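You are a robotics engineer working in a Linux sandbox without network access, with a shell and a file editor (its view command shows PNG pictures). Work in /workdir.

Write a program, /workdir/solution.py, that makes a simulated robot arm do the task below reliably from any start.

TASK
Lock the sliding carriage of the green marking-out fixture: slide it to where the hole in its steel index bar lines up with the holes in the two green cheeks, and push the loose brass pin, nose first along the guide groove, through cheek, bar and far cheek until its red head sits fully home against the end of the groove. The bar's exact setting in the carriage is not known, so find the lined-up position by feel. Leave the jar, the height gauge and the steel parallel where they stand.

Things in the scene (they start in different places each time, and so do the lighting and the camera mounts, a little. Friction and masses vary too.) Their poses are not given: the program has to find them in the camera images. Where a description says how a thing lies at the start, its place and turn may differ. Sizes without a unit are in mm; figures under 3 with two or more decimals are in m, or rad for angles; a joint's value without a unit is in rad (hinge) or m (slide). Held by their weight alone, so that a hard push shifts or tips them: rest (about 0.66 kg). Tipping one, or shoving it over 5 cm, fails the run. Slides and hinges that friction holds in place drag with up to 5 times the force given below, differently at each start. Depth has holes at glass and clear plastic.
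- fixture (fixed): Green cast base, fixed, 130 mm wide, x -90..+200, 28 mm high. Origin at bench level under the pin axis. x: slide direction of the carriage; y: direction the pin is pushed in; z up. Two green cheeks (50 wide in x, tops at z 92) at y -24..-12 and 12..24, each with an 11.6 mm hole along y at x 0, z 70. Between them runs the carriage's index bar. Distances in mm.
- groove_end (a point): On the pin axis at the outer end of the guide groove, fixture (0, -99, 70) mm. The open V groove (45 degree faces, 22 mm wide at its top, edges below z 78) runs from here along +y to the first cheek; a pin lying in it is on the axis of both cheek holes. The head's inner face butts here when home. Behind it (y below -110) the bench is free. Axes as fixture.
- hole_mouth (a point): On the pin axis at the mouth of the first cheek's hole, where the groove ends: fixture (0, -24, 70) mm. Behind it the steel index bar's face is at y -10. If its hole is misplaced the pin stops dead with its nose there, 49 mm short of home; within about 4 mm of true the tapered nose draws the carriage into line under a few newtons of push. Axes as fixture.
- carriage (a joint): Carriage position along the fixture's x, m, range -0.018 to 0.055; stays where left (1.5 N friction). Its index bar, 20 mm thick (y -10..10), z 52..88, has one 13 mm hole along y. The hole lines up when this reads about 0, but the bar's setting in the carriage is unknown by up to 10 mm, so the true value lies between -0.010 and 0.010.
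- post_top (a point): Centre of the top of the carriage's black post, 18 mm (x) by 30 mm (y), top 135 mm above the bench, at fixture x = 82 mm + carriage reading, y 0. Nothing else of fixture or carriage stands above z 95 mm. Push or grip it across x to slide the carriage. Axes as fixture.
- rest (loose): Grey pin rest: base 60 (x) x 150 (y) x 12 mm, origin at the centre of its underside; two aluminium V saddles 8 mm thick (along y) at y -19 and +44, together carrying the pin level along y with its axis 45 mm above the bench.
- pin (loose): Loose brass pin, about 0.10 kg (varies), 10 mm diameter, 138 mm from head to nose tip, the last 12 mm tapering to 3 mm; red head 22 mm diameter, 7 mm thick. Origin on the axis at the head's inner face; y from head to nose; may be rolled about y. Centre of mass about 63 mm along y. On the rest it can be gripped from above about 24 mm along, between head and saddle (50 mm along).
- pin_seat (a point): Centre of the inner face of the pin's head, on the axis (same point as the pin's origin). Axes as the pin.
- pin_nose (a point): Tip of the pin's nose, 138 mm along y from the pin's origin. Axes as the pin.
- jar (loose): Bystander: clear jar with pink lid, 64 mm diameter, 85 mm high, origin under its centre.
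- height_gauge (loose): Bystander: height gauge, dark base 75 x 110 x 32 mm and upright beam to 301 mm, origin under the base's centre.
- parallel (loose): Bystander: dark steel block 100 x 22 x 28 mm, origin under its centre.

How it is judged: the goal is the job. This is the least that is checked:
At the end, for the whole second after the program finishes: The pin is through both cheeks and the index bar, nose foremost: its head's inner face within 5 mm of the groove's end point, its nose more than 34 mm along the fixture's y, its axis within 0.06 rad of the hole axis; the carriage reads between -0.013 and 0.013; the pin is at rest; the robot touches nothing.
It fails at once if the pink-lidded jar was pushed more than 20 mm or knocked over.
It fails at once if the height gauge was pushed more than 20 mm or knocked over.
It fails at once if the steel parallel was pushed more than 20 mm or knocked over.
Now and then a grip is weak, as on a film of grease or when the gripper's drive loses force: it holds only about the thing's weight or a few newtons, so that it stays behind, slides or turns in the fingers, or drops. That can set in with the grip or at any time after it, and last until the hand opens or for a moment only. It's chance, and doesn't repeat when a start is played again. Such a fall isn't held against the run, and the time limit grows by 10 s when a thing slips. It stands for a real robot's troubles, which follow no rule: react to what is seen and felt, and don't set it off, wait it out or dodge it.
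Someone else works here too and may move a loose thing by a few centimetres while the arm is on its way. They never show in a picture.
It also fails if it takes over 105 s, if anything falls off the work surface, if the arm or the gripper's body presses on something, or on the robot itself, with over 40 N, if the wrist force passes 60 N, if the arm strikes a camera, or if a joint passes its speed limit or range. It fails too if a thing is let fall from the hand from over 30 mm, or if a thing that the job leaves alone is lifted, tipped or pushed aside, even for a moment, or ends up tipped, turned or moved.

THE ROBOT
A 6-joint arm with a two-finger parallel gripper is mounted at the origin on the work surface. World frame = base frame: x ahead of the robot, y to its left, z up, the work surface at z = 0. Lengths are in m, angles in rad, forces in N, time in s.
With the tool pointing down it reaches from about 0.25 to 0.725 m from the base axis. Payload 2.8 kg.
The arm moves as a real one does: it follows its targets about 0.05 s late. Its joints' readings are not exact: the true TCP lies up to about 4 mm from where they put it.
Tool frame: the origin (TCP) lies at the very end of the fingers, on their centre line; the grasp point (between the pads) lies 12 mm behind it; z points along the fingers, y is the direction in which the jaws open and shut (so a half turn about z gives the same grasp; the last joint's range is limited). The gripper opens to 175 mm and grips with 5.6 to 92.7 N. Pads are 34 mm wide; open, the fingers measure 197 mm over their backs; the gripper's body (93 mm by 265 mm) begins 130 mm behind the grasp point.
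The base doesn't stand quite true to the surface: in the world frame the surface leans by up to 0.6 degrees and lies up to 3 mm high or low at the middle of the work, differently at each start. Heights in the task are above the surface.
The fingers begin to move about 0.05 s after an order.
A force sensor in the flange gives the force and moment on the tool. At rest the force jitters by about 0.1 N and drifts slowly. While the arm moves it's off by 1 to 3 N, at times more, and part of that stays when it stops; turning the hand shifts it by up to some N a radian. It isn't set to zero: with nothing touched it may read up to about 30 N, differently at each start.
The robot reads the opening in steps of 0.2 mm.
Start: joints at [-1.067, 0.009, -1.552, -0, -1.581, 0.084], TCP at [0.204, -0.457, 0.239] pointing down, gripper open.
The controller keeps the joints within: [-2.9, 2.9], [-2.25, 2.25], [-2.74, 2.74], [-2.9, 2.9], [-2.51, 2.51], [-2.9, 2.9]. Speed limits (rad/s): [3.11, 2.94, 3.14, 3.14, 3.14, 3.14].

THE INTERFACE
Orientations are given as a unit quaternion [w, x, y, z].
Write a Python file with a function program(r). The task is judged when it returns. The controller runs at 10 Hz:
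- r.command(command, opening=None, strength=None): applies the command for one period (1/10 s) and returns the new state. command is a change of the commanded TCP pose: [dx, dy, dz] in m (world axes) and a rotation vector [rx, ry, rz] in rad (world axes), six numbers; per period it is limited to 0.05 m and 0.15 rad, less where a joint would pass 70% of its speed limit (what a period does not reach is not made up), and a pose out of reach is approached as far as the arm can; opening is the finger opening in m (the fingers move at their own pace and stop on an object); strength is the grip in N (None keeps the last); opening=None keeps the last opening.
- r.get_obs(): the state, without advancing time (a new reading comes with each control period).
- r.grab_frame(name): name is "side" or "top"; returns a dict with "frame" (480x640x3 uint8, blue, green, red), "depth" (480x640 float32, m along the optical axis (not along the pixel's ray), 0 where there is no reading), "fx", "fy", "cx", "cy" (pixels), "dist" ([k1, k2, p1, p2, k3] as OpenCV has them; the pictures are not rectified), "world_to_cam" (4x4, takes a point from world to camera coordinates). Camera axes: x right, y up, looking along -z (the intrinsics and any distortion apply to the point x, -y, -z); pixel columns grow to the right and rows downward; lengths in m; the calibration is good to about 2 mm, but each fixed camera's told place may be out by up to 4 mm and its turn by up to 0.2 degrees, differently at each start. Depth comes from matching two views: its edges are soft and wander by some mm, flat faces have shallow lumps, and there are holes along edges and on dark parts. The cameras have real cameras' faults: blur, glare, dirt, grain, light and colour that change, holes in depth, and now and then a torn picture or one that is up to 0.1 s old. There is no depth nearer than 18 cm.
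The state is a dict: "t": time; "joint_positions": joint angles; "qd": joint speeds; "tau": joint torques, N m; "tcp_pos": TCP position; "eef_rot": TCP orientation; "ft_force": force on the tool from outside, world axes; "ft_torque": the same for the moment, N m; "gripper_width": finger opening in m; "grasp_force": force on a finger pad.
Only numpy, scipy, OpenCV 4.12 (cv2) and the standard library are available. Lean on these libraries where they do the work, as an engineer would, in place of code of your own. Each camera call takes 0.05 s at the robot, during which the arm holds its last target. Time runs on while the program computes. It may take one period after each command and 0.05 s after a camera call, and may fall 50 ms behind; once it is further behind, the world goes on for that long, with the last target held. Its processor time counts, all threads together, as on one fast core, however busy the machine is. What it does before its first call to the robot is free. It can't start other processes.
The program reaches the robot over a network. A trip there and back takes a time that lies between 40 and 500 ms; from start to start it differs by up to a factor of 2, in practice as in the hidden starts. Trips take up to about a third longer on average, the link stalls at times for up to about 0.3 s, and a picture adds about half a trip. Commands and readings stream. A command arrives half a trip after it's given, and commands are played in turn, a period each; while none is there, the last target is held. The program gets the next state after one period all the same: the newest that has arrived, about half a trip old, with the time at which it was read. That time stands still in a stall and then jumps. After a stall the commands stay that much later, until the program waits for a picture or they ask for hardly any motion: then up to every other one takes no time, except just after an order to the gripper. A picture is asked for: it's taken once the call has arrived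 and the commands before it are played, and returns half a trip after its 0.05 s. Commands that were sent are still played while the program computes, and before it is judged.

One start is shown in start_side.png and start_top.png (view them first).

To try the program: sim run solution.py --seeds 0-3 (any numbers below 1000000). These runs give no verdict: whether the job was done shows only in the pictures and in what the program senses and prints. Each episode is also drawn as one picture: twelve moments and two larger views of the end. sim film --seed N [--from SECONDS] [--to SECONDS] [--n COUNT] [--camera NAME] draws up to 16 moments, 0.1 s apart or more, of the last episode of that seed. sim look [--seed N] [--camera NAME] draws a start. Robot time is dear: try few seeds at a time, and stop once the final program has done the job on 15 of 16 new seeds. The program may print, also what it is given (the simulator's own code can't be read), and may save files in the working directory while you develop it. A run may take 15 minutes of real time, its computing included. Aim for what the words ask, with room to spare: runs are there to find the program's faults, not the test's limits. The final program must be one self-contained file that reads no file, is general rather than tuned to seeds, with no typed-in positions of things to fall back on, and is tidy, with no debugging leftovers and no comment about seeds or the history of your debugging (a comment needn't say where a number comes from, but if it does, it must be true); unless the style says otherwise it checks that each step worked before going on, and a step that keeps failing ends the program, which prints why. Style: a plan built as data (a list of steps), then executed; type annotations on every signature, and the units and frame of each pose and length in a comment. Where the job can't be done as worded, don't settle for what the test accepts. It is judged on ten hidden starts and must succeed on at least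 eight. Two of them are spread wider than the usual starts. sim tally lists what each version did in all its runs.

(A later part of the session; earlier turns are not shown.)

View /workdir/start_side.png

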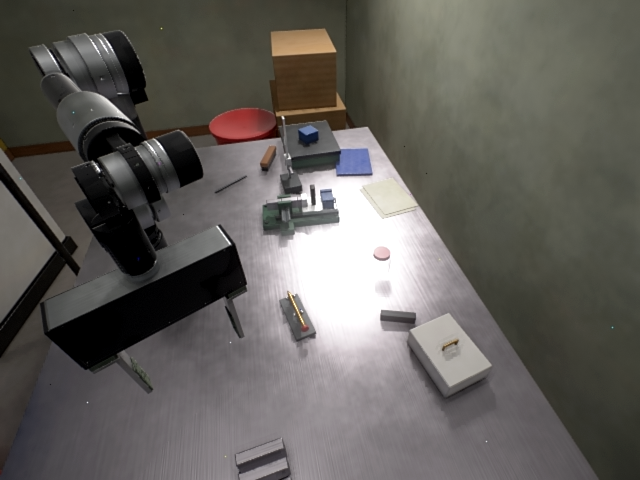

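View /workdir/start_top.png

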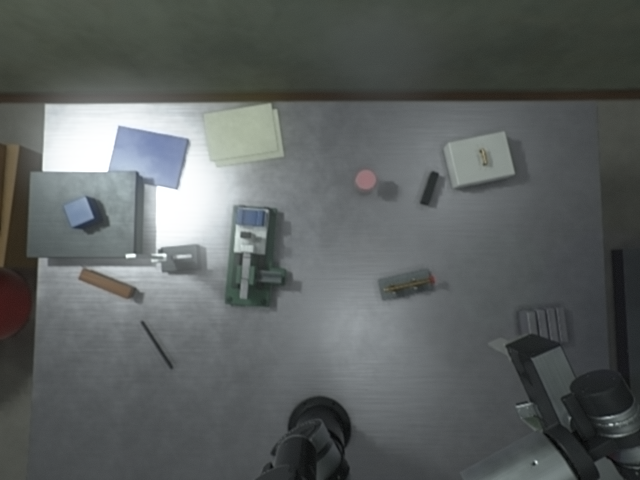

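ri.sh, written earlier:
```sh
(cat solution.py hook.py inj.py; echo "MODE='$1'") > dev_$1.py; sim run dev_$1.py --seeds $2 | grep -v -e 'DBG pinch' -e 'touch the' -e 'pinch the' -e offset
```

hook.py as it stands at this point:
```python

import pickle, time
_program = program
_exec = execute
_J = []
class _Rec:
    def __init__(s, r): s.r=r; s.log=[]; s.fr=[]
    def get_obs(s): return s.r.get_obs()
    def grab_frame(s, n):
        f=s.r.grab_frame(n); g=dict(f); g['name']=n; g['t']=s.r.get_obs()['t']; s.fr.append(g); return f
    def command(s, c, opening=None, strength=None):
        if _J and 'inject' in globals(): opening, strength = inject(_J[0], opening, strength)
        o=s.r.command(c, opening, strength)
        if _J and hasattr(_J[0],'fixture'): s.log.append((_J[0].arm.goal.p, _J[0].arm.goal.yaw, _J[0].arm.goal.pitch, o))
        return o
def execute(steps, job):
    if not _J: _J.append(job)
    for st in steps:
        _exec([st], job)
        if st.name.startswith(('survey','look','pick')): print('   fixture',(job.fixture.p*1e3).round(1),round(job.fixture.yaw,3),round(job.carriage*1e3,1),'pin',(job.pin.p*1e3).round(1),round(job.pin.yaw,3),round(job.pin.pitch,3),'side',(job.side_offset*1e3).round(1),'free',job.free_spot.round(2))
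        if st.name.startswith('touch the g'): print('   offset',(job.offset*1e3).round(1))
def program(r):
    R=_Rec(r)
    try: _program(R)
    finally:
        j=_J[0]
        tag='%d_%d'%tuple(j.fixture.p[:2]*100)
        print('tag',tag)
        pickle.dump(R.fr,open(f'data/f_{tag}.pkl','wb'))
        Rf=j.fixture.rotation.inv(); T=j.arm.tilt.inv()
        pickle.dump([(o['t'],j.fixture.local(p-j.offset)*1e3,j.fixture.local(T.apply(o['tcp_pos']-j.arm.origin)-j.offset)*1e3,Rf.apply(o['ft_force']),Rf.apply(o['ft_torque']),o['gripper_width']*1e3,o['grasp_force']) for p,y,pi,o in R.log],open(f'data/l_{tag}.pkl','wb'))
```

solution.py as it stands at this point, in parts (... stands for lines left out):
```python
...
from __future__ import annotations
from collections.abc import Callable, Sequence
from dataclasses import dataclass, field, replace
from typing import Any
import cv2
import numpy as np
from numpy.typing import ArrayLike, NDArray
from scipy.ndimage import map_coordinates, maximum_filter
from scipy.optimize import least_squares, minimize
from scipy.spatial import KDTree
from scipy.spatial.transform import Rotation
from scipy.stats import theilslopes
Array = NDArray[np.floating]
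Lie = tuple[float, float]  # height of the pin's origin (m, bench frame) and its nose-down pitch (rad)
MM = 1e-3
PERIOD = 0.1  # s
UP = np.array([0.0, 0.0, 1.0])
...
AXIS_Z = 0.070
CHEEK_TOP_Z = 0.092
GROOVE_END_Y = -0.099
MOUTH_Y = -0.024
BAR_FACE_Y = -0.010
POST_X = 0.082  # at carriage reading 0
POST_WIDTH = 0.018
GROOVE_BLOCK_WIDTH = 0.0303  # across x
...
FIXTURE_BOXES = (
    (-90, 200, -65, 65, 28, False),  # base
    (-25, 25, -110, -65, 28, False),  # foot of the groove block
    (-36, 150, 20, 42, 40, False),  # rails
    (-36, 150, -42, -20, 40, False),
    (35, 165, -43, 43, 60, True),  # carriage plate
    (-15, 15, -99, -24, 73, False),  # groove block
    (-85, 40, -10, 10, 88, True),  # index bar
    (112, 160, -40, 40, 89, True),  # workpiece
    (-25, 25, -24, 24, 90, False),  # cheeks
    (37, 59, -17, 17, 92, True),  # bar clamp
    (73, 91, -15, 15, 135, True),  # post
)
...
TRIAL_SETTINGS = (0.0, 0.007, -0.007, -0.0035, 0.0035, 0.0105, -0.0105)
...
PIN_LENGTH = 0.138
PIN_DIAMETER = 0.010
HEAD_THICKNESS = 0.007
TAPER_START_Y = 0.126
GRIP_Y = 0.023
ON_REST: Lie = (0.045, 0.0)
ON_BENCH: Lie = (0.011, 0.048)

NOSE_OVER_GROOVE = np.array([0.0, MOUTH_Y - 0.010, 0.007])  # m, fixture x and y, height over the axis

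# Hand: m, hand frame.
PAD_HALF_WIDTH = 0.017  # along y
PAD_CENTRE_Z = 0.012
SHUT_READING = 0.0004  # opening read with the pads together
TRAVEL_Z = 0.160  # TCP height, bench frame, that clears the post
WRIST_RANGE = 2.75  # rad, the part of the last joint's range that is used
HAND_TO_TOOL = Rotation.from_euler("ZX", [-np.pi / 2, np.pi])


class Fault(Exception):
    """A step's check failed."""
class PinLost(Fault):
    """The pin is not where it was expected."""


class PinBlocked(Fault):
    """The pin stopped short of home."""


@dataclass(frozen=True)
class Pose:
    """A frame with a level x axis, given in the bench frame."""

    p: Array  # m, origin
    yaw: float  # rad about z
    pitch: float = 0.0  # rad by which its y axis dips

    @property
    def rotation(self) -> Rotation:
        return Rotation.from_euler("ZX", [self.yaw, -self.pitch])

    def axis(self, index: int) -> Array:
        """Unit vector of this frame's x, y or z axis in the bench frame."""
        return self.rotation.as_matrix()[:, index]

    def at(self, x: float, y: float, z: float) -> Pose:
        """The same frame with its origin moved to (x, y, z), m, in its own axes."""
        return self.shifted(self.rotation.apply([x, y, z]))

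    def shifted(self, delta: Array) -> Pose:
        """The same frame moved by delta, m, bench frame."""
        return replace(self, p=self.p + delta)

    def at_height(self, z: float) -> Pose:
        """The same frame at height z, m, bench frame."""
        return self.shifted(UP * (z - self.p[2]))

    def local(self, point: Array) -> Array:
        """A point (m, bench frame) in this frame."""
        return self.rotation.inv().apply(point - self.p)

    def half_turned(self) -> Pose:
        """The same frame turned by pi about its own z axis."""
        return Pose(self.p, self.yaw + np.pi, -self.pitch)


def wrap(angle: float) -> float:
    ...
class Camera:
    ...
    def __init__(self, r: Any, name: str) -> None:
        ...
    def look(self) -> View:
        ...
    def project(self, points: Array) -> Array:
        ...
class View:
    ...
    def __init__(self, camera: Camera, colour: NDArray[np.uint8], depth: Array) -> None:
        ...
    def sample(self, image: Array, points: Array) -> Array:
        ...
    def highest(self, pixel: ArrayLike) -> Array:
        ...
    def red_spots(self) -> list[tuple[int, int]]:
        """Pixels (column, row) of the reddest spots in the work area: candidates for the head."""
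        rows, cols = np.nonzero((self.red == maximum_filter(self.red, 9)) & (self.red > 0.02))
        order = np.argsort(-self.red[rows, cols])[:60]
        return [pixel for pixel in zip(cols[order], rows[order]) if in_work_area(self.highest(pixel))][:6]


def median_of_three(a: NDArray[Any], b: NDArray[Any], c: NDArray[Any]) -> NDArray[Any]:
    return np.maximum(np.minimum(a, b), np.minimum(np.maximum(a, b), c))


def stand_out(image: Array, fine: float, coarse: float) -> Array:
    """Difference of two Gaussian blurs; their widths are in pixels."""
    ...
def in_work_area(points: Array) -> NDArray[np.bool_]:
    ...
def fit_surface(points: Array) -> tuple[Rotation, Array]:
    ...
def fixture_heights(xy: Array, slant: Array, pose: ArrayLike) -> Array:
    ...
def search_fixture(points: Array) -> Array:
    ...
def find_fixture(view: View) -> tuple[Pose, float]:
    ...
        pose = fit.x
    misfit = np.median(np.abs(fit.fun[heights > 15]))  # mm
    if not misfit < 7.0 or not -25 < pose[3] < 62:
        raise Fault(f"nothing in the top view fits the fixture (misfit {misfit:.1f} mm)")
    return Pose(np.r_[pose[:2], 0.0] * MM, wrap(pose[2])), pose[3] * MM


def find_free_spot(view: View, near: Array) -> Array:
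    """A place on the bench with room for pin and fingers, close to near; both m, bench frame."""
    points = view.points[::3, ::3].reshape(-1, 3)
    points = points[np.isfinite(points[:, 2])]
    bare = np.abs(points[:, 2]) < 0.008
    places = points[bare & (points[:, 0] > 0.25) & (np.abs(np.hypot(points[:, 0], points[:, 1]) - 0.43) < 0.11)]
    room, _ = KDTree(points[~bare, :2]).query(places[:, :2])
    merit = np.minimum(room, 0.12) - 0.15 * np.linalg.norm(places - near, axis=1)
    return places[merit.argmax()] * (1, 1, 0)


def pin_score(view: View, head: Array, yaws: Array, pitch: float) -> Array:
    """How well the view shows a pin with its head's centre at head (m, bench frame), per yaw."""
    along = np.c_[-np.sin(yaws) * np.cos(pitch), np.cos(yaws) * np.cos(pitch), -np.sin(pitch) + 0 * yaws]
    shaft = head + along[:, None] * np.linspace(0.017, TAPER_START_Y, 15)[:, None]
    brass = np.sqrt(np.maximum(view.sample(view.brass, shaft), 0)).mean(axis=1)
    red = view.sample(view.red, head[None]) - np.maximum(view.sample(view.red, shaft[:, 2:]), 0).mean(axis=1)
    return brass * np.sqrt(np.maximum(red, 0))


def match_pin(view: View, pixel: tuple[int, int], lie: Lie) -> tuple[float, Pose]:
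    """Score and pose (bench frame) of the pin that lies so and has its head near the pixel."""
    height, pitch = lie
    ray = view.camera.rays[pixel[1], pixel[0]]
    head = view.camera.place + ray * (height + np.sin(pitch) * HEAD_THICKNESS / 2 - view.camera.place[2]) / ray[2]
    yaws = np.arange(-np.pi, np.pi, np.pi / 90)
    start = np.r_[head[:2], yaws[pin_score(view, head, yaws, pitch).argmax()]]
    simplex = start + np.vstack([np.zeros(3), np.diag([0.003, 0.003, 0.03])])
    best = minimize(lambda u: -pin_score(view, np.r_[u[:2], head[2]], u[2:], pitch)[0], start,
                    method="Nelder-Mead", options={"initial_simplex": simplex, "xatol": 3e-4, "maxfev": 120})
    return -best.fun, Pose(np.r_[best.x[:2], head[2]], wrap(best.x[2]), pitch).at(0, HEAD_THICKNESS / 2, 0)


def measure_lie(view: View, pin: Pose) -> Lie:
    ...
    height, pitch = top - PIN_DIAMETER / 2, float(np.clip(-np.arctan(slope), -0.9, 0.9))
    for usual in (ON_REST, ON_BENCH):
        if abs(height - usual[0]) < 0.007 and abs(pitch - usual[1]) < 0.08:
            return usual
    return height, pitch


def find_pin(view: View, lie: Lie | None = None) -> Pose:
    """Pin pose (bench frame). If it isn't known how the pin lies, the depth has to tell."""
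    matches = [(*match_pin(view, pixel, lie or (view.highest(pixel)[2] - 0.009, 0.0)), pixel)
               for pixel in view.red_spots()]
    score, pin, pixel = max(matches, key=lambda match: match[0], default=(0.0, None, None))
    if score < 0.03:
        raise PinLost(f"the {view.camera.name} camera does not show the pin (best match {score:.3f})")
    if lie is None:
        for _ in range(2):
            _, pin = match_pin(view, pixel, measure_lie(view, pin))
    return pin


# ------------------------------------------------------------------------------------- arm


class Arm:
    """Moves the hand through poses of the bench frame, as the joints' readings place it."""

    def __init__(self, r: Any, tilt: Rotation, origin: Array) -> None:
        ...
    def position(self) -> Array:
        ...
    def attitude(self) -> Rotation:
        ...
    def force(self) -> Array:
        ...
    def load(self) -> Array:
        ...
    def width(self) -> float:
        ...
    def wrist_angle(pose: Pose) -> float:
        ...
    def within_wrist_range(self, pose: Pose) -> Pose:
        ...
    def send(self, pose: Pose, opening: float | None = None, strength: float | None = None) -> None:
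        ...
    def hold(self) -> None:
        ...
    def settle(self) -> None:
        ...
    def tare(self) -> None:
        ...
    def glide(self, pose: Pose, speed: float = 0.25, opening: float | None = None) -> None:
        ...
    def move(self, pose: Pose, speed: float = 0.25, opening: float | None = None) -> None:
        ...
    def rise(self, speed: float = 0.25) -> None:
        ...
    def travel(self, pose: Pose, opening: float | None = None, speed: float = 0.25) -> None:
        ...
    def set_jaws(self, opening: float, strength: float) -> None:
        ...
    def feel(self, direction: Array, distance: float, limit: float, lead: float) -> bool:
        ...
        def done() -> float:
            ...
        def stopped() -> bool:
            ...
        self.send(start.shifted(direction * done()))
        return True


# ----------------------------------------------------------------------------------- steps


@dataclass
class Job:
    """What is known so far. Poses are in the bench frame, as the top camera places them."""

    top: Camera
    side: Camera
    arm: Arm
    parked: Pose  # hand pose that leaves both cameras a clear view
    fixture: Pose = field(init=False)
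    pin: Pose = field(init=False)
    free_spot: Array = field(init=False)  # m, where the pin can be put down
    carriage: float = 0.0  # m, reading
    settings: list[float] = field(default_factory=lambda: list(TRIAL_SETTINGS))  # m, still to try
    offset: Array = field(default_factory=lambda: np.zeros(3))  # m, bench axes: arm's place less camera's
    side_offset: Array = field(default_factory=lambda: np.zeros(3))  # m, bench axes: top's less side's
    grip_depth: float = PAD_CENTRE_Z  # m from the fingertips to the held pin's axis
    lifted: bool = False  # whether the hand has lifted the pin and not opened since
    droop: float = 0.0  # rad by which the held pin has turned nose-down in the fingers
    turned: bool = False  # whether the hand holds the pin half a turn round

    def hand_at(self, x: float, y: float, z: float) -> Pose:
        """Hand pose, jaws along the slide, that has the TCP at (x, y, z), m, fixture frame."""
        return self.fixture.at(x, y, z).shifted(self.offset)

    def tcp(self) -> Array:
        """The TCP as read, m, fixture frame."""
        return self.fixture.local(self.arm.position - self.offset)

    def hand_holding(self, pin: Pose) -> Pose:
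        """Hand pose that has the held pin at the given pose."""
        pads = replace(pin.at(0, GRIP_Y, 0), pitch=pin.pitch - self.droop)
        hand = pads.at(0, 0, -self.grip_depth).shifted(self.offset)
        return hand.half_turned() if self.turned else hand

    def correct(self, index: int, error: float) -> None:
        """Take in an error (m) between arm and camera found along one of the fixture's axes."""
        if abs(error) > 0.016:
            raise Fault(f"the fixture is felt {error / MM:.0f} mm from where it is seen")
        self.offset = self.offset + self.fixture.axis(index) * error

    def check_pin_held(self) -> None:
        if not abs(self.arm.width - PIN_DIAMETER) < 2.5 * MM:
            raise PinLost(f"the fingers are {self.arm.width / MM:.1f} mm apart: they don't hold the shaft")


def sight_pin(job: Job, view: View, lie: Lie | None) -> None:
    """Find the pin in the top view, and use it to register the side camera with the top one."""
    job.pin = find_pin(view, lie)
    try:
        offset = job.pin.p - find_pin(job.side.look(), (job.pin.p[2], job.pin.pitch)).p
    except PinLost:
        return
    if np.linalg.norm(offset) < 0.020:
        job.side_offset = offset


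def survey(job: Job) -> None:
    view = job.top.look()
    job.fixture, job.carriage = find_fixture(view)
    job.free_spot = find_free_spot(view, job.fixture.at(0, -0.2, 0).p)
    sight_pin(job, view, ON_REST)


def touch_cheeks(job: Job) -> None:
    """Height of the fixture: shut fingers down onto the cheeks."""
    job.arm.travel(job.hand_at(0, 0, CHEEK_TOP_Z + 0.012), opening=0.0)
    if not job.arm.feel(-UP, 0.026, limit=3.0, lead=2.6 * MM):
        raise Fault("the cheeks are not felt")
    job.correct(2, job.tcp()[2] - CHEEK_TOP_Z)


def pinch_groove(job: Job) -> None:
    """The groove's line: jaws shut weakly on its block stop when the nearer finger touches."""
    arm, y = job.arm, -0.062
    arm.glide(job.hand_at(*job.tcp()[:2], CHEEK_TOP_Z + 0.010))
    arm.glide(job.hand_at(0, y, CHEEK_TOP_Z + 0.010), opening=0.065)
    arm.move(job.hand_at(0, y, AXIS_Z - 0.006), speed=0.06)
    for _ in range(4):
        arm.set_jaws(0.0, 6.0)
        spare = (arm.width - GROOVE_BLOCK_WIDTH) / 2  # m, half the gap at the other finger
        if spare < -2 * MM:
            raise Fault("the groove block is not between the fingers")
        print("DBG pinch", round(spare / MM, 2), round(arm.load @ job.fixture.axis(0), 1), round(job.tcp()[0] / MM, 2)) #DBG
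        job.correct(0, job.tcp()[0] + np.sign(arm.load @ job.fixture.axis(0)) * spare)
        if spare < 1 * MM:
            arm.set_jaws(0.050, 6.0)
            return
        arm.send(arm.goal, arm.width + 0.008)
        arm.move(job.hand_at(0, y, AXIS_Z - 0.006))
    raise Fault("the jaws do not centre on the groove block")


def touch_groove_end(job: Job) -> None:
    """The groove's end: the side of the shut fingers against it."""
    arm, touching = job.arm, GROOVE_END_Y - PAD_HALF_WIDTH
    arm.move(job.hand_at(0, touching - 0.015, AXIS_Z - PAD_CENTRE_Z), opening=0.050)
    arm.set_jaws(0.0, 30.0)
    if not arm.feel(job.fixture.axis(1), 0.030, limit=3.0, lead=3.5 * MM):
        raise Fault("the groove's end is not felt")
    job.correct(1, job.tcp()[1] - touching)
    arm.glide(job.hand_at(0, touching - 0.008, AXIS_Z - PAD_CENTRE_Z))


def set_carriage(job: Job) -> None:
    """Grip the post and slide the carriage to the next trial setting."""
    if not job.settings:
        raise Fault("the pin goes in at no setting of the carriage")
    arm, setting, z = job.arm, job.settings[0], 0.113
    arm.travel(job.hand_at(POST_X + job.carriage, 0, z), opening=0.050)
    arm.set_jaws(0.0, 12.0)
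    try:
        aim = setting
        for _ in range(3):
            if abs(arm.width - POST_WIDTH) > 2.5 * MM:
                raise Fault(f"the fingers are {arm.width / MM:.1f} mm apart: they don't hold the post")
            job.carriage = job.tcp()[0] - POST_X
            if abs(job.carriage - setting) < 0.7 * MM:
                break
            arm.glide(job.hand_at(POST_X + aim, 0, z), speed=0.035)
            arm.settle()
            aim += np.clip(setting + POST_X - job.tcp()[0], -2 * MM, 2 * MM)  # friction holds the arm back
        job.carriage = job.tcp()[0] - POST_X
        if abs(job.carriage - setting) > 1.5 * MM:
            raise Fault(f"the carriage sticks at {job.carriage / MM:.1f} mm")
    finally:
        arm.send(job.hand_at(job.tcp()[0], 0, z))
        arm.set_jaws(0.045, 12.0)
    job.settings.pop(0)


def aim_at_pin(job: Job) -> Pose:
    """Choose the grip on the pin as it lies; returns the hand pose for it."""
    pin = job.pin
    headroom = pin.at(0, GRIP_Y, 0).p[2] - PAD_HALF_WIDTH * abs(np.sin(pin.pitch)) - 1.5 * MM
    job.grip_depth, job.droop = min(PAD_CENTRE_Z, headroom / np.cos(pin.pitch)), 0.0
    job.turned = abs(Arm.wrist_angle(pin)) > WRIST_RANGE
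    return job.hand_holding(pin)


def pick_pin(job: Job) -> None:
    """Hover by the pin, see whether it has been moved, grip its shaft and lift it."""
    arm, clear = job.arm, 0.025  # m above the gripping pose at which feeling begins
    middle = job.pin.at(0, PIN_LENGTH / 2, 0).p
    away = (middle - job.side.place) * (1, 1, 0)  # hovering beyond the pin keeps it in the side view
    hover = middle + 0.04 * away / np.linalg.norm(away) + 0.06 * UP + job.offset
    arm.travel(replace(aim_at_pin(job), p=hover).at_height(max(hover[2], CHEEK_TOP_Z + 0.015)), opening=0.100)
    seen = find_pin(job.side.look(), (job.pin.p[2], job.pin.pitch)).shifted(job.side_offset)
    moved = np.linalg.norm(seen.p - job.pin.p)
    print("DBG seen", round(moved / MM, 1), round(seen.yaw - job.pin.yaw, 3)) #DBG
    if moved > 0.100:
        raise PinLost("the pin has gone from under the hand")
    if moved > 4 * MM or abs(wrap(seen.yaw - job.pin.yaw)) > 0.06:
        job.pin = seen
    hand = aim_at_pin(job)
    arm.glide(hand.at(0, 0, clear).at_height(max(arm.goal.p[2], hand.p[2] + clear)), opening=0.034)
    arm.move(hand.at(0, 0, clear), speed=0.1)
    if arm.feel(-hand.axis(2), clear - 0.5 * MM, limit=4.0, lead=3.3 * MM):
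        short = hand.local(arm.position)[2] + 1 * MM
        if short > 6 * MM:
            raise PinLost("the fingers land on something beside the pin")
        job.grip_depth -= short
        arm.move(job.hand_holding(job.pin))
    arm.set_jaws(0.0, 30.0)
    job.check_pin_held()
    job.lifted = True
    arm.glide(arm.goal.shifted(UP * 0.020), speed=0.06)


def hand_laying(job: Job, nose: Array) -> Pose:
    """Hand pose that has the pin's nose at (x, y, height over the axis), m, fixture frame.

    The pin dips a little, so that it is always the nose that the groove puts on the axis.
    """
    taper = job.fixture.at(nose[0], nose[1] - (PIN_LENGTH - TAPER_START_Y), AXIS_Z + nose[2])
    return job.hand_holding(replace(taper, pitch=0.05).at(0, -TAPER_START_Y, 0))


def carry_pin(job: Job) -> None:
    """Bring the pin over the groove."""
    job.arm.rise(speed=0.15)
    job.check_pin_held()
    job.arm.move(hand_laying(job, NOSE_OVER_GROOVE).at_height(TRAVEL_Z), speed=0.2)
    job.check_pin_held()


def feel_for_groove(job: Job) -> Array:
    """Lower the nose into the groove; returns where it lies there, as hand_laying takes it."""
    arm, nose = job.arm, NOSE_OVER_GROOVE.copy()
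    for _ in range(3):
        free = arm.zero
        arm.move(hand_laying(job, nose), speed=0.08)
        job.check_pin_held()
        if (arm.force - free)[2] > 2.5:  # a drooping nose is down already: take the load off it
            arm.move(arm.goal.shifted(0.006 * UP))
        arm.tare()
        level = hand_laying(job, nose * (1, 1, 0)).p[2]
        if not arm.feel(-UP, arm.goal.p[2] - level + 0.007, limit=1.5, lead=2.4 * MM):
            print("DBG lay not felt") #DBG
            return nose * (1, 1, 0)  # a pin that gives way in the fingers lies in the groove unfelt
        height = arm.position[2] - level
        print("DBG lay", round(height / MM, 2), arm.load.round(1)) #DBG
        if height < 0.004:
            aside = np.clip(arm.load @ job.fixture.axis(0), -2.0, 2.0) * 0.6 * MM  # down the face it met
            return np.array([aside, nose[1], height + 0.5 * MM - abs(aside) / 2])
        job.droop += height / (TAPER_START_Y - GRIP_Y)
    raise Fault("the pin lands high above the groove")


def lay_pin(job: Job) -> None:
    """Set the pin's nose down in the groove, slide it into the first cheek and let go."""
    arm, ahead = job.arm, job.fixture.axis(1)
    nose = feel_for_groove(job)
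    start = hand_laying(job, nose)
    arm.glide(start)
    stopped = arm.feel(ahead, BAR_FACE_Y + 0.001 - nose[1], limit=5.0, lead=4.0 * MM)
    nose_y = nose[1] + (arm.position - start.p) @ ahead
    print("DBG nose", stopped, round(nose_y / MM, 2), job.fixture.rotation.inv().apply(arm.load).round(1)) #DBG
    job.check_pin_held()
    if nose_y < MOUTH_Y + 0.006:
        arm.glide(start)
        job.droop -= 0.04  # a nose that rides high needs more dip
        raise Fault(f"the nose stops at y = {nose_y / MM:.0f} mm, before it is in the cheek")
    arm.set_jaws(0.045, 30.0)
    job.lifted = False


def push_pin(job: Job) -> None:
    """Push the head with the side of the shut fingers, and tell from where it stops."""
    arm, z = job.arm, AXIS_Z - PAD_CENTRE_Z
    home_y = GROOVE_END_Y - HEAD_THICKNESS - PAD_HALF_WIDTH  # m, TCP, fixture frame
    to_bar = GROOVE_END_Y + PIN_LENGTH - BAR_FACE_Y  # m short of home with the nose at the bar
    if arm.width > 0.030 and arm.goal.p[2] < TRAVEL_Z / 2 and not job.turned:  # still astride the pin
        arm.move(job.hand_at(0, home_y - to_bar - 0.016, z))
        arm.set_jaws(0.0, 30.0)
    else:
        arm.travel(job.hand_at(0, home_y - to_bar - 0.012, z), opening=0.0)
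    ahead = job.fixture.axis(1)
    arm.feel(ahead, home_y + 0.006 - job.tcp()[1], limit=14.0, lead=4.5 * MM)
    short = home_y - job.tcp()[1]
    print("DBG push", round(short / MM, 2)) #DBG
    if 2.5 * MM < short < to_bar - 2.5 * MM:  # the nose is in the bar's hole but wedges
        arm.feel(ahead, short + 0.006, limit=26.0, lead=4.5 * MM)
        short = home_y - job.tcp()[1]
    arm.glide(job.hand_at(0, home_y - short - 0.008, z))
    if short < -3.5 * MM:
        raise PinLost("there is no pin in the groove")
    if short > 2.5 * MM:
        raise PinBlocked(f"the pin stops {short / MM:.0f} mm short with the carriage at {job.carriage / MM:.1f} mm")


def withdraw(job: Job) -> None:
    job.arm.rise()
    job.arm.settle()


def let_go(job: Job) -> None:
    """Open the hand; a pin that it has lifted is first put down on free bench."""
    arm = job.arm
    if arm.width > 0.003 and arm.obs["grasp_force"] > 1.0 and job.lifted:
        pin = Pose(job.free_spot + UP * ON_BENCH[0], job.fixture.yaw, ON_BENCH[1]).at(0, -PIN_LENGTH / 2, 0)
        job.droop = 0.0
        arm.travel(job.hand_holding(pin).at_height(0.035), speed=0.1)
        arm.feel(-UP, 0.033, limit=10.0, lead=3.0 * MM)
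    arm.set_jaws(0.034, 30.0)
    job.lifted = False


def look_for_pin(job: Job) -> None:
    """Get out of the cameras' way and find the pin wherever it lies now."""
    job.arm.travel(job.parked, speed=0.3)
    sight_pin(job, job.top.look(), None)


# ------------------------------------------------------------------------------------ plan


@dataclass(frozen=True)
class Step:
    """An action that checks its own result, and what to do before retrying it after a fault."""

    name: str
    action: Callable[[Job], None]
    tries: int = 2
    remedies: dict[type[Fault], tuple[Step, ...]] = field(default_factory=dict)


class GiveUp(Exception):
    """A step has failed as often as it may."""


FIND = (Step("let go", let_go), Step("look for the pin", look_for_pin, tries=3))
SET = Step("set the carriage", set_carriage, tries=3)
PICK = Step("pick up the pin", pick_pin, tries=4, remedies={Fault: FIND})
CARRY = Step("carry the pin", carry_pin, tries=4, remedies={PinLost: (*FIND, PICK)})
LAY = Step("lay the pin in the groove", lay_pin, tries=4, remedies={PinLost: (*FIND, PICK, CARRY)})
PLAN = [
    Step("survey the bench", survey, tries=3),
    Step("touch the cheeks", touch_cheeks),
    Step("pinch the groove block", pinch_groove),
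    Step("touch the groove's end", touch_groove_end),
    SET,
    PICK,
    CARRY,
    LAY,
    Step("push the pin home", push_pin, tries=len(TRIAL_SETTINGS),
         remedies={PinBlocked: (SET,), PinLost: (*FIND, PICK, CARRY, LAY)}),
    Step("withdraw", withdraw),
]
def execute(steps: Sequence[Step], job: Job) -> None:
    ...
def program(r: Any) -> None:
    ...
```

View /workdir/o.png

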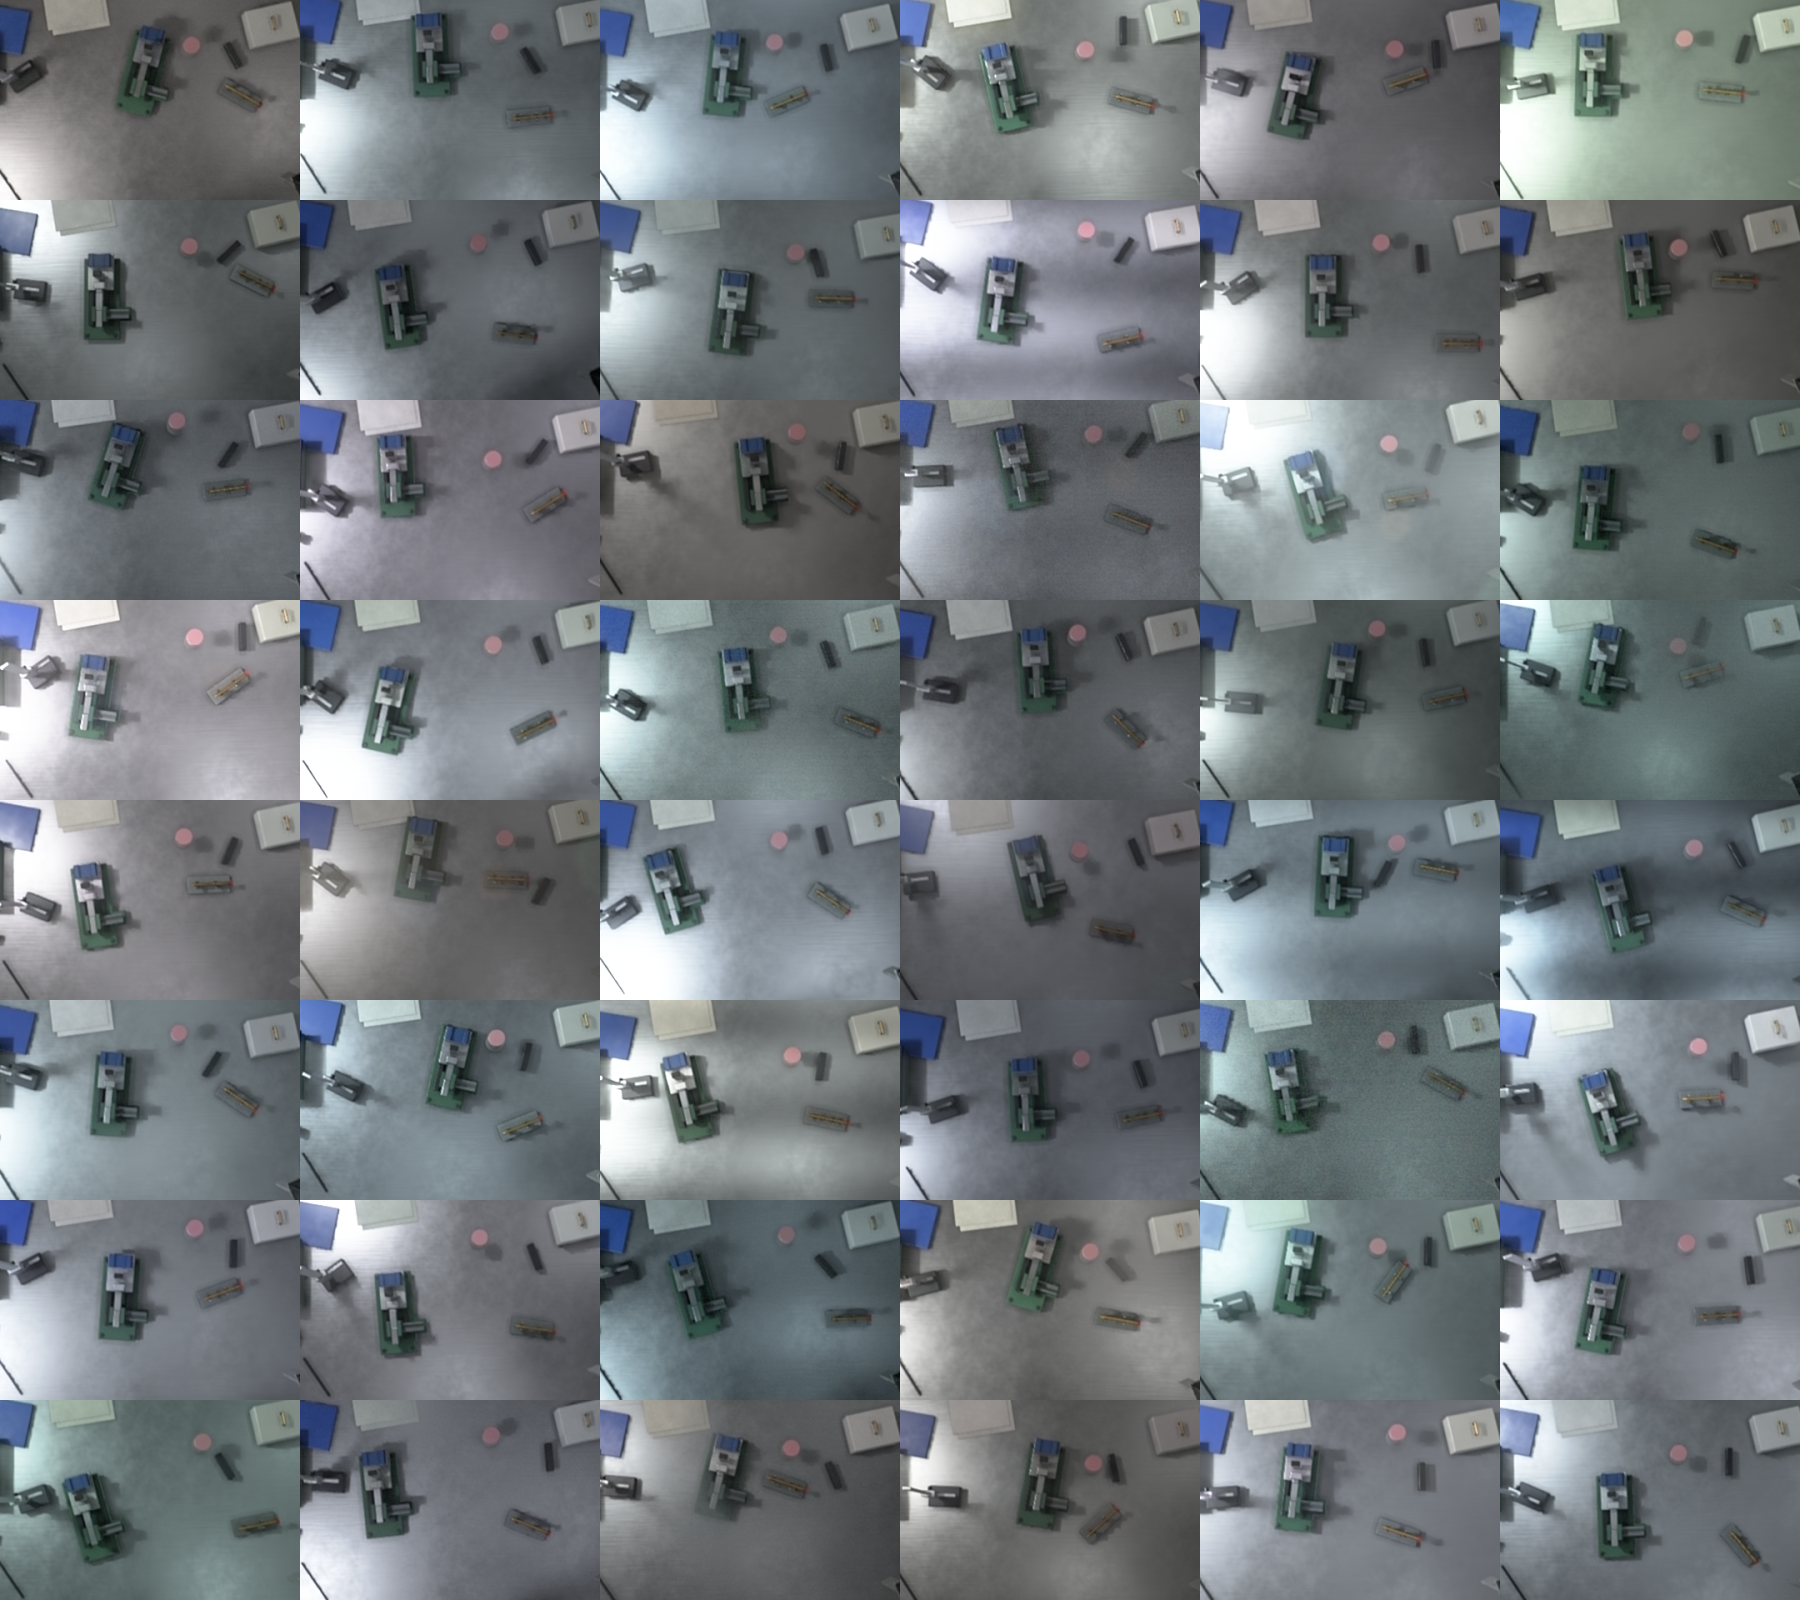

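```bash
cd /workdir; python3 - <<'E'
s=open('solution.py').read()
def rep(a,b,n=1):
    global s
    assert s.count(a)>=1,a
    s=s.replace(a,b) if n==0 else s.replace(a,b,n)
def span(a,b,new):
    global s
    i=s.index(a); j=s.index(b,i); s=s[:i]+new+s[j:]

span("def find_free_spot(","def pin_score(",'''def find_free_spot(scene: Array, near: Array) -> Array:
    """A place among the scene's points with room for pin and fingers, close to near; all m, bench frame."""
    points = scene[::7]
    bare = np.abs(points[:, 2]) < 0.008
    places = points[bare & (points[:, 0] > 0.25) & (np.abs(np.hypot(points[:, 0], points[:, 1]) - 0.43) < 0.11)]
    room, _ = KDTree(points[~bare, :2]).query(places[:, :2])
    merit = np.minimum(room, 0.12) - 0.15 * np.linalg.norm(places - near, axis=1)
    return places[merit.argmax()] * (1, 1, 0)


''')
rep('''def match_pin(view: View, pixel: tuple[int, int], lie: Lie) -> tuple[float, Pose]:
    """Score and pose (bench frame) of the pin that lies so and has its head near the pixel."""''','''def match_pin(view: View, pixel: tuple[int, int], lie: Lie) -> Match:
    """The best fit of a pin that lies so and has its head near the pixel (column, row)."""''')
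rep("    return -best.fun, Pose(np.r_[best.x[:2], head[2]], wrap(best.x[2]), pitch).at(0, HEAD_THICKNESS / 2, 0)",
"    pin = Pose(np.r_[best.x[:2], head[2]], wrap(best.x[2]), pitch).at(0, HEAD_THICKNESS / 2, 0)\n    return Match(view, pixel, pin, -best.fun)")
rep("def median_of_three(",'''@dataclass(frozen=True)
class Match:
    """A possible sighting of the pin."""

    view: View
    pixel: tuple[int, int]  # column and row of its head
    pin: Pose  # bench frame, as this view's camera places it
    score: float


def median_of_three(''')
span("def find_pin(","# ------------------------------------------------------------------------------------- arm",'''def match_spots(view: View, lie: Lie | None) -> list[Match]:
    """Possible pins, best first. Without a lie, each is taken as level at the height of its head."""
    matches = [match_pin(view, pixel, lie or (view.highest(pixel)[2] - 0.009, 0.0)) for pixel in view.red_spots()]
    return sorted((match for match in matches if match.score > 0.02), key=lambda match: -match.score)


def find_pin(top: View, side: View, lie: Lie | None, side_offset: Array) -> tuple[Pose, Array]:
    """Pin pose as the top camera places it, and the renewed side_offset (see Job).

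    A match that both cameras share is preferred; one camera alone needs a strong one.
    """
    tops, sides = match_spots(top, lie), match_spots(side, lie)
    pairs = [(a, b) for a in tops for b in sides if np.linalg.norm(a.pin.p - b.pin.p) < 0.025]
    strong = [(match, None) for match in tops[:1] + sides[:1] if match.score > 0.06]
    if not pairs + strong:
        raise PinLost("neither camera shows the pin")
    best, other = max(pairs + strong, key=lambda pair: pair[0].score + (2 * pair[1].score if pair[1] else 0.0))
    for _ in range(0 if lie else 2):
        best = match_pin(best.view, best.pixel, measure_lie(best.view, best.pin))
    if best.view is side:
        return best.pin.shifted(side_offset), side_offset
    if other:
        side_offset = best.pin.p - match_pin(side, other.pixel, (best.pin.p[2], best.pin.pitch)).pin.p
    return best.pin, side_offset


''')
span("@dataclass\nclass Job:","    def hand_at(",'''@dataclass
class Grip:
    """How the hand holds the pin, or is to hold it."""

    y: float  # m, pin frame: the middle of the pads
    depth: float  # m from the fingertips to the pin's axis
    turned: bool  # whether the hand is half a turn round
    droop: float = 0.0  # rad by which the pin has turned nose-down in the fingers


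@dataclass
class Job:
    """What is known so far. Poses and points are in the bench frame, as the top camera places them."""

    top: Camera
    side: Camera
    arm: Arm
    parked: Pose  # hand pose that leaves both cameras a clear view
    fixture: Pose = field(init=False)
    pin: Pose = field(init=False)  # where it was last seen
    scene: Array = field(init=False)  # m, the points that the top camera last saw
    grip: Grip = field(init=False)
    carriage: float = 0.0  # m, reading
    settings: list[float] = field(default_factory=lambda: list(TRIAL_SETTINGS))  # m, readings still to try
    offset: Array = field(default_factory=lambda: np.zeros(3))  # m, a point by the arm less by the top camera
    side_offset: Array = field(default_factory=lambda: np.zeros(3))  # m, by the top less by the side camera
    just_seen: bool = False  # whether the pin was sighted right before the hand set out for it
    lifted: bool = False  # whether the hand has lifted the pin and not opened since
    laid: bool = False  # whether the pin lies in the groove with its nose in the cheek

''')
span("        pads = replace(pin.at(0, GRIP_Y","    def correct(",'''        pads = replace(pin.at(0, self.grip.y, 0), pitch=pin.pitch - self.grip.droop)
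        hand = pads.at(0, 0, -self.grip.depth).shifted(self.offset)
        return hand.half_turned() if self.grip.turned else hand

''')
span("def sight_pin(","def touch_cheeks(",'''def sight_pin(job: Job, top: View, lie: Lie | None) -> None:
    """Note where the pin and everything around it are."""
    job.scene = top.points[in_work_area(top.points)]
    job.pin, job.side_offset = find_pin(top, job.side.look(), lie, job.side_offset)


def survey(job: Job) -> None:
    """Find the fixture, the carriage and the pin on its rest."""
    top = job.top.look()
    job.fixture, job.carriage = find_fixture(top)
    sight_pin(job, top, ON_REST)


''')
rep("    arm.glide(job.hand_at(*job.tcp()[:2], CHEEK_TOP_Z + 0.010))\n    arm.glide(job.hand_at(0, y, CHEEK_TOP_Z + 0.010), opening=0.065)\n","    arm.glide(job.hand_at(*job.tcp()[:2], CHEEK_TOP_Z + 0.010))\n    arm.glide(job.hand_at(0, y, CHEEK_TOP_Z + 0.010), opening=0.065)\n")
rep('''            raise Fault("the groove block is not between the fingers")''','''            break''')
rep('''    raise Fault("the jaws do not centre''','''    arm.set_jaws(0.065, 6.0)
    raise Fault("the jaws do not centre''')
rep("AXIS_Z - PAD_CENTRE_Z","PUSH_Z",0)
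rep("TRAVEL_Z = 0.160","PUSH_Z = 0.061  # TCP height, bench frame, at which the fingers' side covers the pin's head\nTRAVEL_Z = 0.160")
rep("PAD_CENTRE_Z = 0.012\n","PAD_CENTRE_Z = 0.012\nFINGER_THICKNESS = 0.011  # along x\n")
span("def set_carriage(","def hand_laying(",'''def set_carriage(job: Job) -> None:
    """Grip the post and slide the carriage to the next trial setting."""
    if not job.settings:
        raise Fault("the pin goes in at no setting of the carriage")
    arm, setting, z = job.arm, job.settings.pop(0), 0.113  # z: m, TCP, fixture frame
    try:
        arm.travel(job.hand_at(POST_X + job.carriage, 0, z), opening=0.050)
        arm.set_jaws(0.0, 12.0)
        aim, way = setting, np.sign(setting - job.carriage)
        for _ in range(2):
            if arm.width < POST_WIDTH - 2 * MM:
                raise Fault("the post is not between the fingers")
            arm.glide(job.hand_at(POST_X + aim, 0, z), speed=0.035)
            arm.settle()
            job.carriage = job.tcp()[0] - POST_X - way * (arm.width - POST_WIDTH) / 2  # it lags in slack jaws
            if abs(job.carriage - setting) < 1 * MM:
                break
            aim += np.clip(setting - job.carriage, -2 * MM, 2 * MM)  # friction holds the arm back
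        if abs(job.carriage - setting) > 1.5 * MM:
            raise Fault(f"the carriage stays at {job.carriage / MM:.1f} mm instead of {setting / MM:.1f} mm")
    except Fault:
        job.settings.insert(1, setting)  # a wedged nose may bar this way only
        raise
    finally:
        arm.send(replace(arm.goal, p=arm.position))
        arm.set_jaws(max(0.045, arm.width + 0.010), 12.0)


def grip_at(pin: Pose, y: float) -> Grip:
    """The grip y (m, pin frame) along the pin that keeps the fingertips off the bench."""
    headroom = pin.at(0, y, 0).p[2] - PAD_HALF_WIDTH * abs(np.sin(pin.pitch)) - 1.5 * MM
    return Grip(y, min(PAD_CENTRE_Z, headroom / np.cos(pin.pitch)), abs(Arm.wrist_angle(pin)) > WRIST_RANGE)


def choose_grip(job: Job, opening: float) -> float:
    """Set the grip nearest the head that leaves room for fingers at this opening (m).

    Returns the height (m) above the gripping pose from which the fingers may meet something.
    """
    job.grip, lowest = grip_at(job.pin, GRIP_Y), 0.025
    if abs(job.pin.p[2] - ON_REST[0]) < 1 * MM and job.pin.pitch == ON_REST[1]:
        return lowest  # the rest has room for the fingers there
    x, y, z = job.pin.local(job.scene).T  # m, pin frame
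    own = (np.abs(x) < np.where(y < 0.006, 0.017, 0.010)) & (y > -0.015) & (y < PIN_LENGTH) & (z < 0.016)
    options = []
    for grip in (grip_at(job.pin, along) for along in np.arange(GRIP_Y, 0.11, 0.008)):
        inway = ~own & (z > 0.006 - grip.depth) & (job.scene[:, 2] > 0.008)
        room = np.maximum(np.abs(x[inway]) - opening / 2 - FINGER_THICKNESS, np.abs(y[inway] - grip.y) - PAD_HALF_WIDTH)
        tallest = z[inway][room < 0.010].max(initial=0.0)
        options.append((min(np.partition(room, 3)[3], 0.003) - 0.02 * grip.y, grip, tallest + grip.depth + 0.008))
    _, job.grip, height = max(options, key=lambda option: option[0])
    return max(height, lowest)


def hover_by_pin(job: Job) -> None:
    """Go close to the pin and see from the side whether someone has moved it."""
    middle = job.pin.at(0, PIN_LENGTH / 2, 0).p
    away = (middle - job.side.place) * (1, 1, 0)  # hovering beyond the pin keeps it in view
    job.grip = grip_at(job.pin, GRIP_Y)
    hover = Pose(middle + job.offset + 0.04 * away / np.linalg.norm(away), job.hand_holding(job.pin).yaw)
    near = np.linalg.norm(job.scene[:, :2] - hover.p[:2], axis=1) < 0.13
    job.arm.travel(hover.at_height(max(0.105, job.scene[near, 2].max() + 0.015)), opening=0.100)
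    seen = [match.pin.shifted(job.side_offset) for match in match_spots(job.side.look(), (job.pin.p[2], job.pin.pitch))
            if match.score > 0.04 and np.linalg.norm(match.pin.p - job.pin.p) < 0.10]
    trusted, job.just_seen = job.just_seen, False
    if not seen and not trusted:
        raise PinLost("the side camera does not show the pin near where it lay")
    if seen: print("DBG seen", round(np.linalg.norm(seen[0].p - job.pin.p) / MM, 1), round(seen[0].yaw - job.pin.yaw, 3)) #DBG
    if seen and (np.linalg.norm(seen[0].p - job.pin.p) > 4 * MM or abs(wrap(seen[0].yaw - job.pin.yaw)) > 0.06):
        if trusted and np.linalg.norm(seen[0].p - job.pin.p) < 10 * MM:
            return  # a fallen pin is often half hidden from the side
        job.pin = seen[0]


def pick_pin(job: Job) -> None:
    """Grip the pin's shaft and lift it."""
    arm, opening = job.arm, 0.030
    hover_by_pin(job)
    height = choose_grip(job, opening)
    hand = job.hand_holding(job.pin)
    above = hand.at(0, 0, height)
    print("DBG grip", job.grip, height) #DBG
    arm.glide(above.at_height(max(arm.goal.p[2], above.p[2])), opening=opening)
    arm.move(above, speed=0.1)
    if arm.feel(-hand.axis(2), height, limit=4.0, lead=3.3 * MM):
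        short = hand.local(arm.position)[2] + 1 * MM
        if short > job.grip.depth - 3 * MM:
            raise PinLost("the fingers land on something beside the pin")
        job.grip.depth -= short
        arm.move(job.hand_holding(job.pin))
    arm.set_jaws(0.0, 30.0)
    job.check_pin_held()
    job.lifted = True
    arm.glide(arm.goal.shifted(UP * 0.020), speed=0.06)
    if job.grip.y > GRIP_Y:
        raise Fault("there was no room to grip the pin by its head's end: it has to be moved first")


''')
rep("job.droop +=","job.grip.droop +="); rep("job.droop -=","job.grip.droop -=")
rep("not job.turned","not job.grip.turned")
rep('''    arm.set_jaws(0.045, 30.0)
    job.lifted = False
''','''    arm.set_jaws(0.045, 30.0)
    job.lifted, job.laid = False, True
''')
rep('''    if short < -3.5 * MM:
        raise PinLost("there is no pin in the groove")''','''    if not -3.5 * MM < short < to_bar + 4 * MM:
        raise PinLost("the pin's head is not felt in the groove")''')
span("def withdraw(","# ------------------------------------------------------------------------------------ plan",'''def withdraw(job: Job) -> None:
    """Lift the hand clear of everything."""
    job.arm.move(job.arm.goal.at_height(TRAVEL_Z))


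def let_go(job: Job) -> None:
    """Open the hand; a pin that it has lifted is first put down on free bench."""
    arm = job.arm
    if job.lifted and arm.width > PIN_DIAMETER / 2:
        spot = find_free_spot(job.scene, job.fixture.at(0, -0.2, 0).p)
        pin = Pose(spot + UP * ON_BENCH[0], job.fixture.yaw, ON_BENCH[1]).at(0, -PIN_LENGTH / 2, 0)
        job.grip.droop = 0.0
        arm.travel(job.hand_holding(pin).at_height(0.025), speed=0.15)
        arm.feel(-UP, 0.025, limit=8.0, lead=3.0 * MM)
    arm.set_jaws(max(0.030, arm.width), 30.0)
    job.lifted = False


def look_for_pin(job: Job) -> None:
    """Get out of the cameras' way and find the pin wherever it lies now."""
    job.arm.travel(job.parked, speed=0.3)
    sight_pin(job, job.top.look(), None)
    x, y, z = job.fixture.local(job.pin.p)  # m, fixture frame
    on_axis = abs(x) < 0.006 and abs(z - AXIS_Z) < 0.010 and abs(wrap(job.pin.yaw - job.fixture.yaw)) < 0.15
    job.just_seen, job.laid = True, on_axis and y + PIN_LENGTH > MOUTH_Y


''')
rep('''    remedies: dict[type[Fault], tuple[Step, ...]] = field(default_factory=dict)
''','''    remedies: dict[type[Fault], tuple[Step, ...]] = field(default_factory=dict)
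    skip_once_laid: bool = False
''')
span("PICK = Step(","PLAN = [",'''PICK = Step("pick up the pin", pick_pin, tries=4, remedies={Fault: FIND}, skip_once_laid=True)
CARRY = Step("carry the pin", carry_pin, tries=4, remedies={PinLost: (*FIND, PICK)}, skip_once_laid=True)
LAY = Step("lay the pin in the groove", lay_pin, tries=4, remedies={PinLost: (*FIND, PICK, CARRY)},
           skip_once_laid=True)
''')
rep('''Job) -> None:
    for step in steps:
        for attempt in range(1, step.tries + 1):
''','''Job) -> None:
    """Run the steps in turn; after a fault, run the step's remedy for it and try the step again."""
    for step in steps:
        for attempt in range(1, step.tries + 1):
            if step.skip_once_laid and job.laid:
                break
''')
open('solution.py','w').write(s)
h=open('hook.py').read().replace(",'free',job.free_spot.round(2)","")
open('hook.py','w').write(h)
E
sh ri.sh B 14; sh ri.sh D 18; sh ri.sh A 116
```

```text
seed 14: ran (68.58 s, 0.84 s of it while the program computed)
  peaks (forces smoothed over 0.04 s; joint_speed as a share of its limit): {'wrist_N': 16.0, 'joint_speed': 0.44}
  printed:
      0.5 s  survey the bench: done
       fixture [588.4  18.2   0. ] 0.218 37.5 pin [ 643.  -265.4   45. ] 0.628 0.0 side [0.9 2.2 0. ]
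     20.3 s  set the carriage: done
    DBG seen 0.1 -0.024
    DBG grip Grip(y=0.023, depth=0.012, turned=np.False_, droop=0.0) 0.025
     29.6 s  pick up the pin: done
       fixture [588.4  18.2   0. ] 0.218 -0.3 pin [ 643.  -265.4   45. ] 0.628 0.0 side [0.9 2.2 0. ]
    INJECT B 30.625
     31.9 s  carry the pin: the fingers are 0.0 mm apart: they don't hold the shaft
     32.7 s  let go: done
     35.3 s  look for the pin: done
       fixture [588.4  18.2   0. ] 0.218 -0.3 pin [ 675.9 -174.3   11. ] 0.887 0.048 side [0.4 1.5 0. ]
    DBG seen 0.3 -0.039
    DBG grip Grip(y=np.float64(0.023), depth=np.float64(0.007589478595870024), turned=np.False_, droop=0.0) 0.025
     47.8 s  pick up the pin: done
       fixture [588.4  18.2   0. ] 0.218 -0.3 pin [ 675.9 -174.3   11. ] 0.887 0.048 side [0.4 1.5 0. ]
     50.3 s  carry the pin: done
    DBG lay -0.45 [-1.8 -0.8  2.4]
    DBG nose False -9.16 [-0.7 -0.3  0.4]
     57.7 s  lay the pin in the groove: done
    DBG push -0.09
     65.9 s  push the pin home: done
     67.1 s  withdraw: done
    The pin is home and the carriage is locked.
    tag 58_1
seed 14 drawn, picture: /workdir/pics/film_24_14.png
1 run
seed 18: ran (103.09 s, 1.12 s of it while the program computed)
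  peaks (forces smoothed over 0.04 s; joint_speed as a share of its limit): {'wrist_N': 20.45, 'joint_speed': 0.61}
  printed:
      0.5 s  survey the bench: done
       fixture [588.8  41.5   0. ] -0.252 46.5 pin [ 448.1 -251.4   45. ] -0.243 0.0 side [-1.2 -1.1  0. ]
     23.0 s  set the carriage: done
    DBG seen 0.5 -0.013
    DBG grip Grip(y=0.023, depth=0.012, turned=np.False_, droop=0.0) 0.025
     32.7 s  pick up the pin: done
       fixture [588.8  41.5   0. ] -0.252 0.1 pin [ 448.1 -251.4   45. ] -0.243 0.0 side [-1.2 -1.1  0. ]
     34.8 s  carry the pin: done
    INJECT D 37.55
    DBG lay not felt
    DBG nose False -9.23 [-0.3 -0.4  0.8]
     43.0 s  lay the pin in the groove: the fingers are 0.0 mm apart: they don't hold the shaft
     43.7 s  let go: done
     46.6 s  look for the pin: done
       fixture [588.8  41.5   0. ] -0.252 0.1 pin [ 504.2 -199.9   11. ] -0.36 0.048 side [-0.7 -3.1  0. ]
    DBG seen 0.3 -0.003
    DBG grip Grip(y=np.float64(0.095), depth=np.float64(0.00413082193946862), turned=np.False_, droop=0.0) 0.025
     58.5 s  pick up the pin: there was no room to grip the pin by its head's end: it has to be moved first
     67.4 s  let go: done
     70.4 s  look for the pin: done
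       fixture [588.8  41.5   0. ] -0.252 0.1 pin [356.  -95.2  11. ] -0.267 0.048 side [ 0.6 -2.2  0. ]
    DBG seen 0.4 0.005
    DBG grip Grip(y=np.float64(0.023), depth=np.float64(0.007589478595870024), turned=np.False_, droop=0.0) 0.025
     82.8 s  pick up the pin: done
       fixture [588.8  41.5   0. ] -0.252 0.1 pin [356.  -95.2  11. ] -0.267 0.048 side [ 0.6 -2.2  0. ]
     85.3 s  carry the pin: done
    DBG lay -0.86 [-1.8  0.4  3.2]
    DBG nose False -9.13 [-0.5 -0.2  0.8]
     92.5 s  lay the pin in the groove: done
    DBG push -0.15
    100.5 s  push the pin home: done
    101.6 s  withdraw: done
    The pin is home and the carriage is locked.
    tag 58_4
seed 18 drawn, picture: /workdir/pics/film_25_18.png
1 run
seed 116: ran (73.65 s, 0.76 s of it while the program computed)
  peaks (forces smoothed over 0.04 s; joint_speed as a share of its limit): {'wrist_N': 27.59, 'joint_speed': 0.4}
  printed:
      0.5 s  survey the bench: done
       fixture [478.8  94.    0. ] 0.264 33.8 pin [ 521.3 -282.6   45. ] 0.156 0.0 side [-5.2 -1.9  0. ]
     20.9 s  set the carriage: done
    DBG seen 0.2 0.023
    DBG grip Grip(y=0.023, depth=0.012, turned=np.False_, droop=0.0) 0.025
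    INJECT A 30.2417
     30.6 s  pick up the pin: done
       fixture [478.8  94.    0. ] 0.264 0.0 pin [ 521.3 -282.6   45. ] 0.156 0.0 side [-5.2 -1.9  0. ]
     31.4 s  carry the pin: the fingers are 15.7 mm apart: they don't hold the shaft
     39.4 s  let go: done
     42.0 s  look for the pin: done
       fixture [478.8  94.    0. ] 0.264 0.0 pin [ 521.2 -282.5   45. ] 0.162 0.0 side [-5.3 -0.5  0. ]
    DBG seen 0.6 0.011
    DBG grip Grip(y=0.023, depth=0.012, turned=np.False_, droop=0.0) 0.025
     53.9 s  pick up the pin: done
       fixture [478.8  94.    0. ] 0.264 0.0 pin [ 521.2 -282.5   45. ] 0.162 0.0 side [-5.3 -0.5  0. ]
     56.1 s  carry the pin: done
    DBG lay -1.17 [-2.2 -0.9  3.2]
    DBG nose False -9.1 [-1.4 -0.2  1.4]
     63.4 s  lay the pin in the groove: done
    DBG push -0.19
     71.0 s  push the pin home: done
     72.1 s  withdraw: done
    The pin is home and the carriage is locked.
    tag 47_9
seed 116 drawn, picture: /workdir/pics/film_26_116.png
1 run
```

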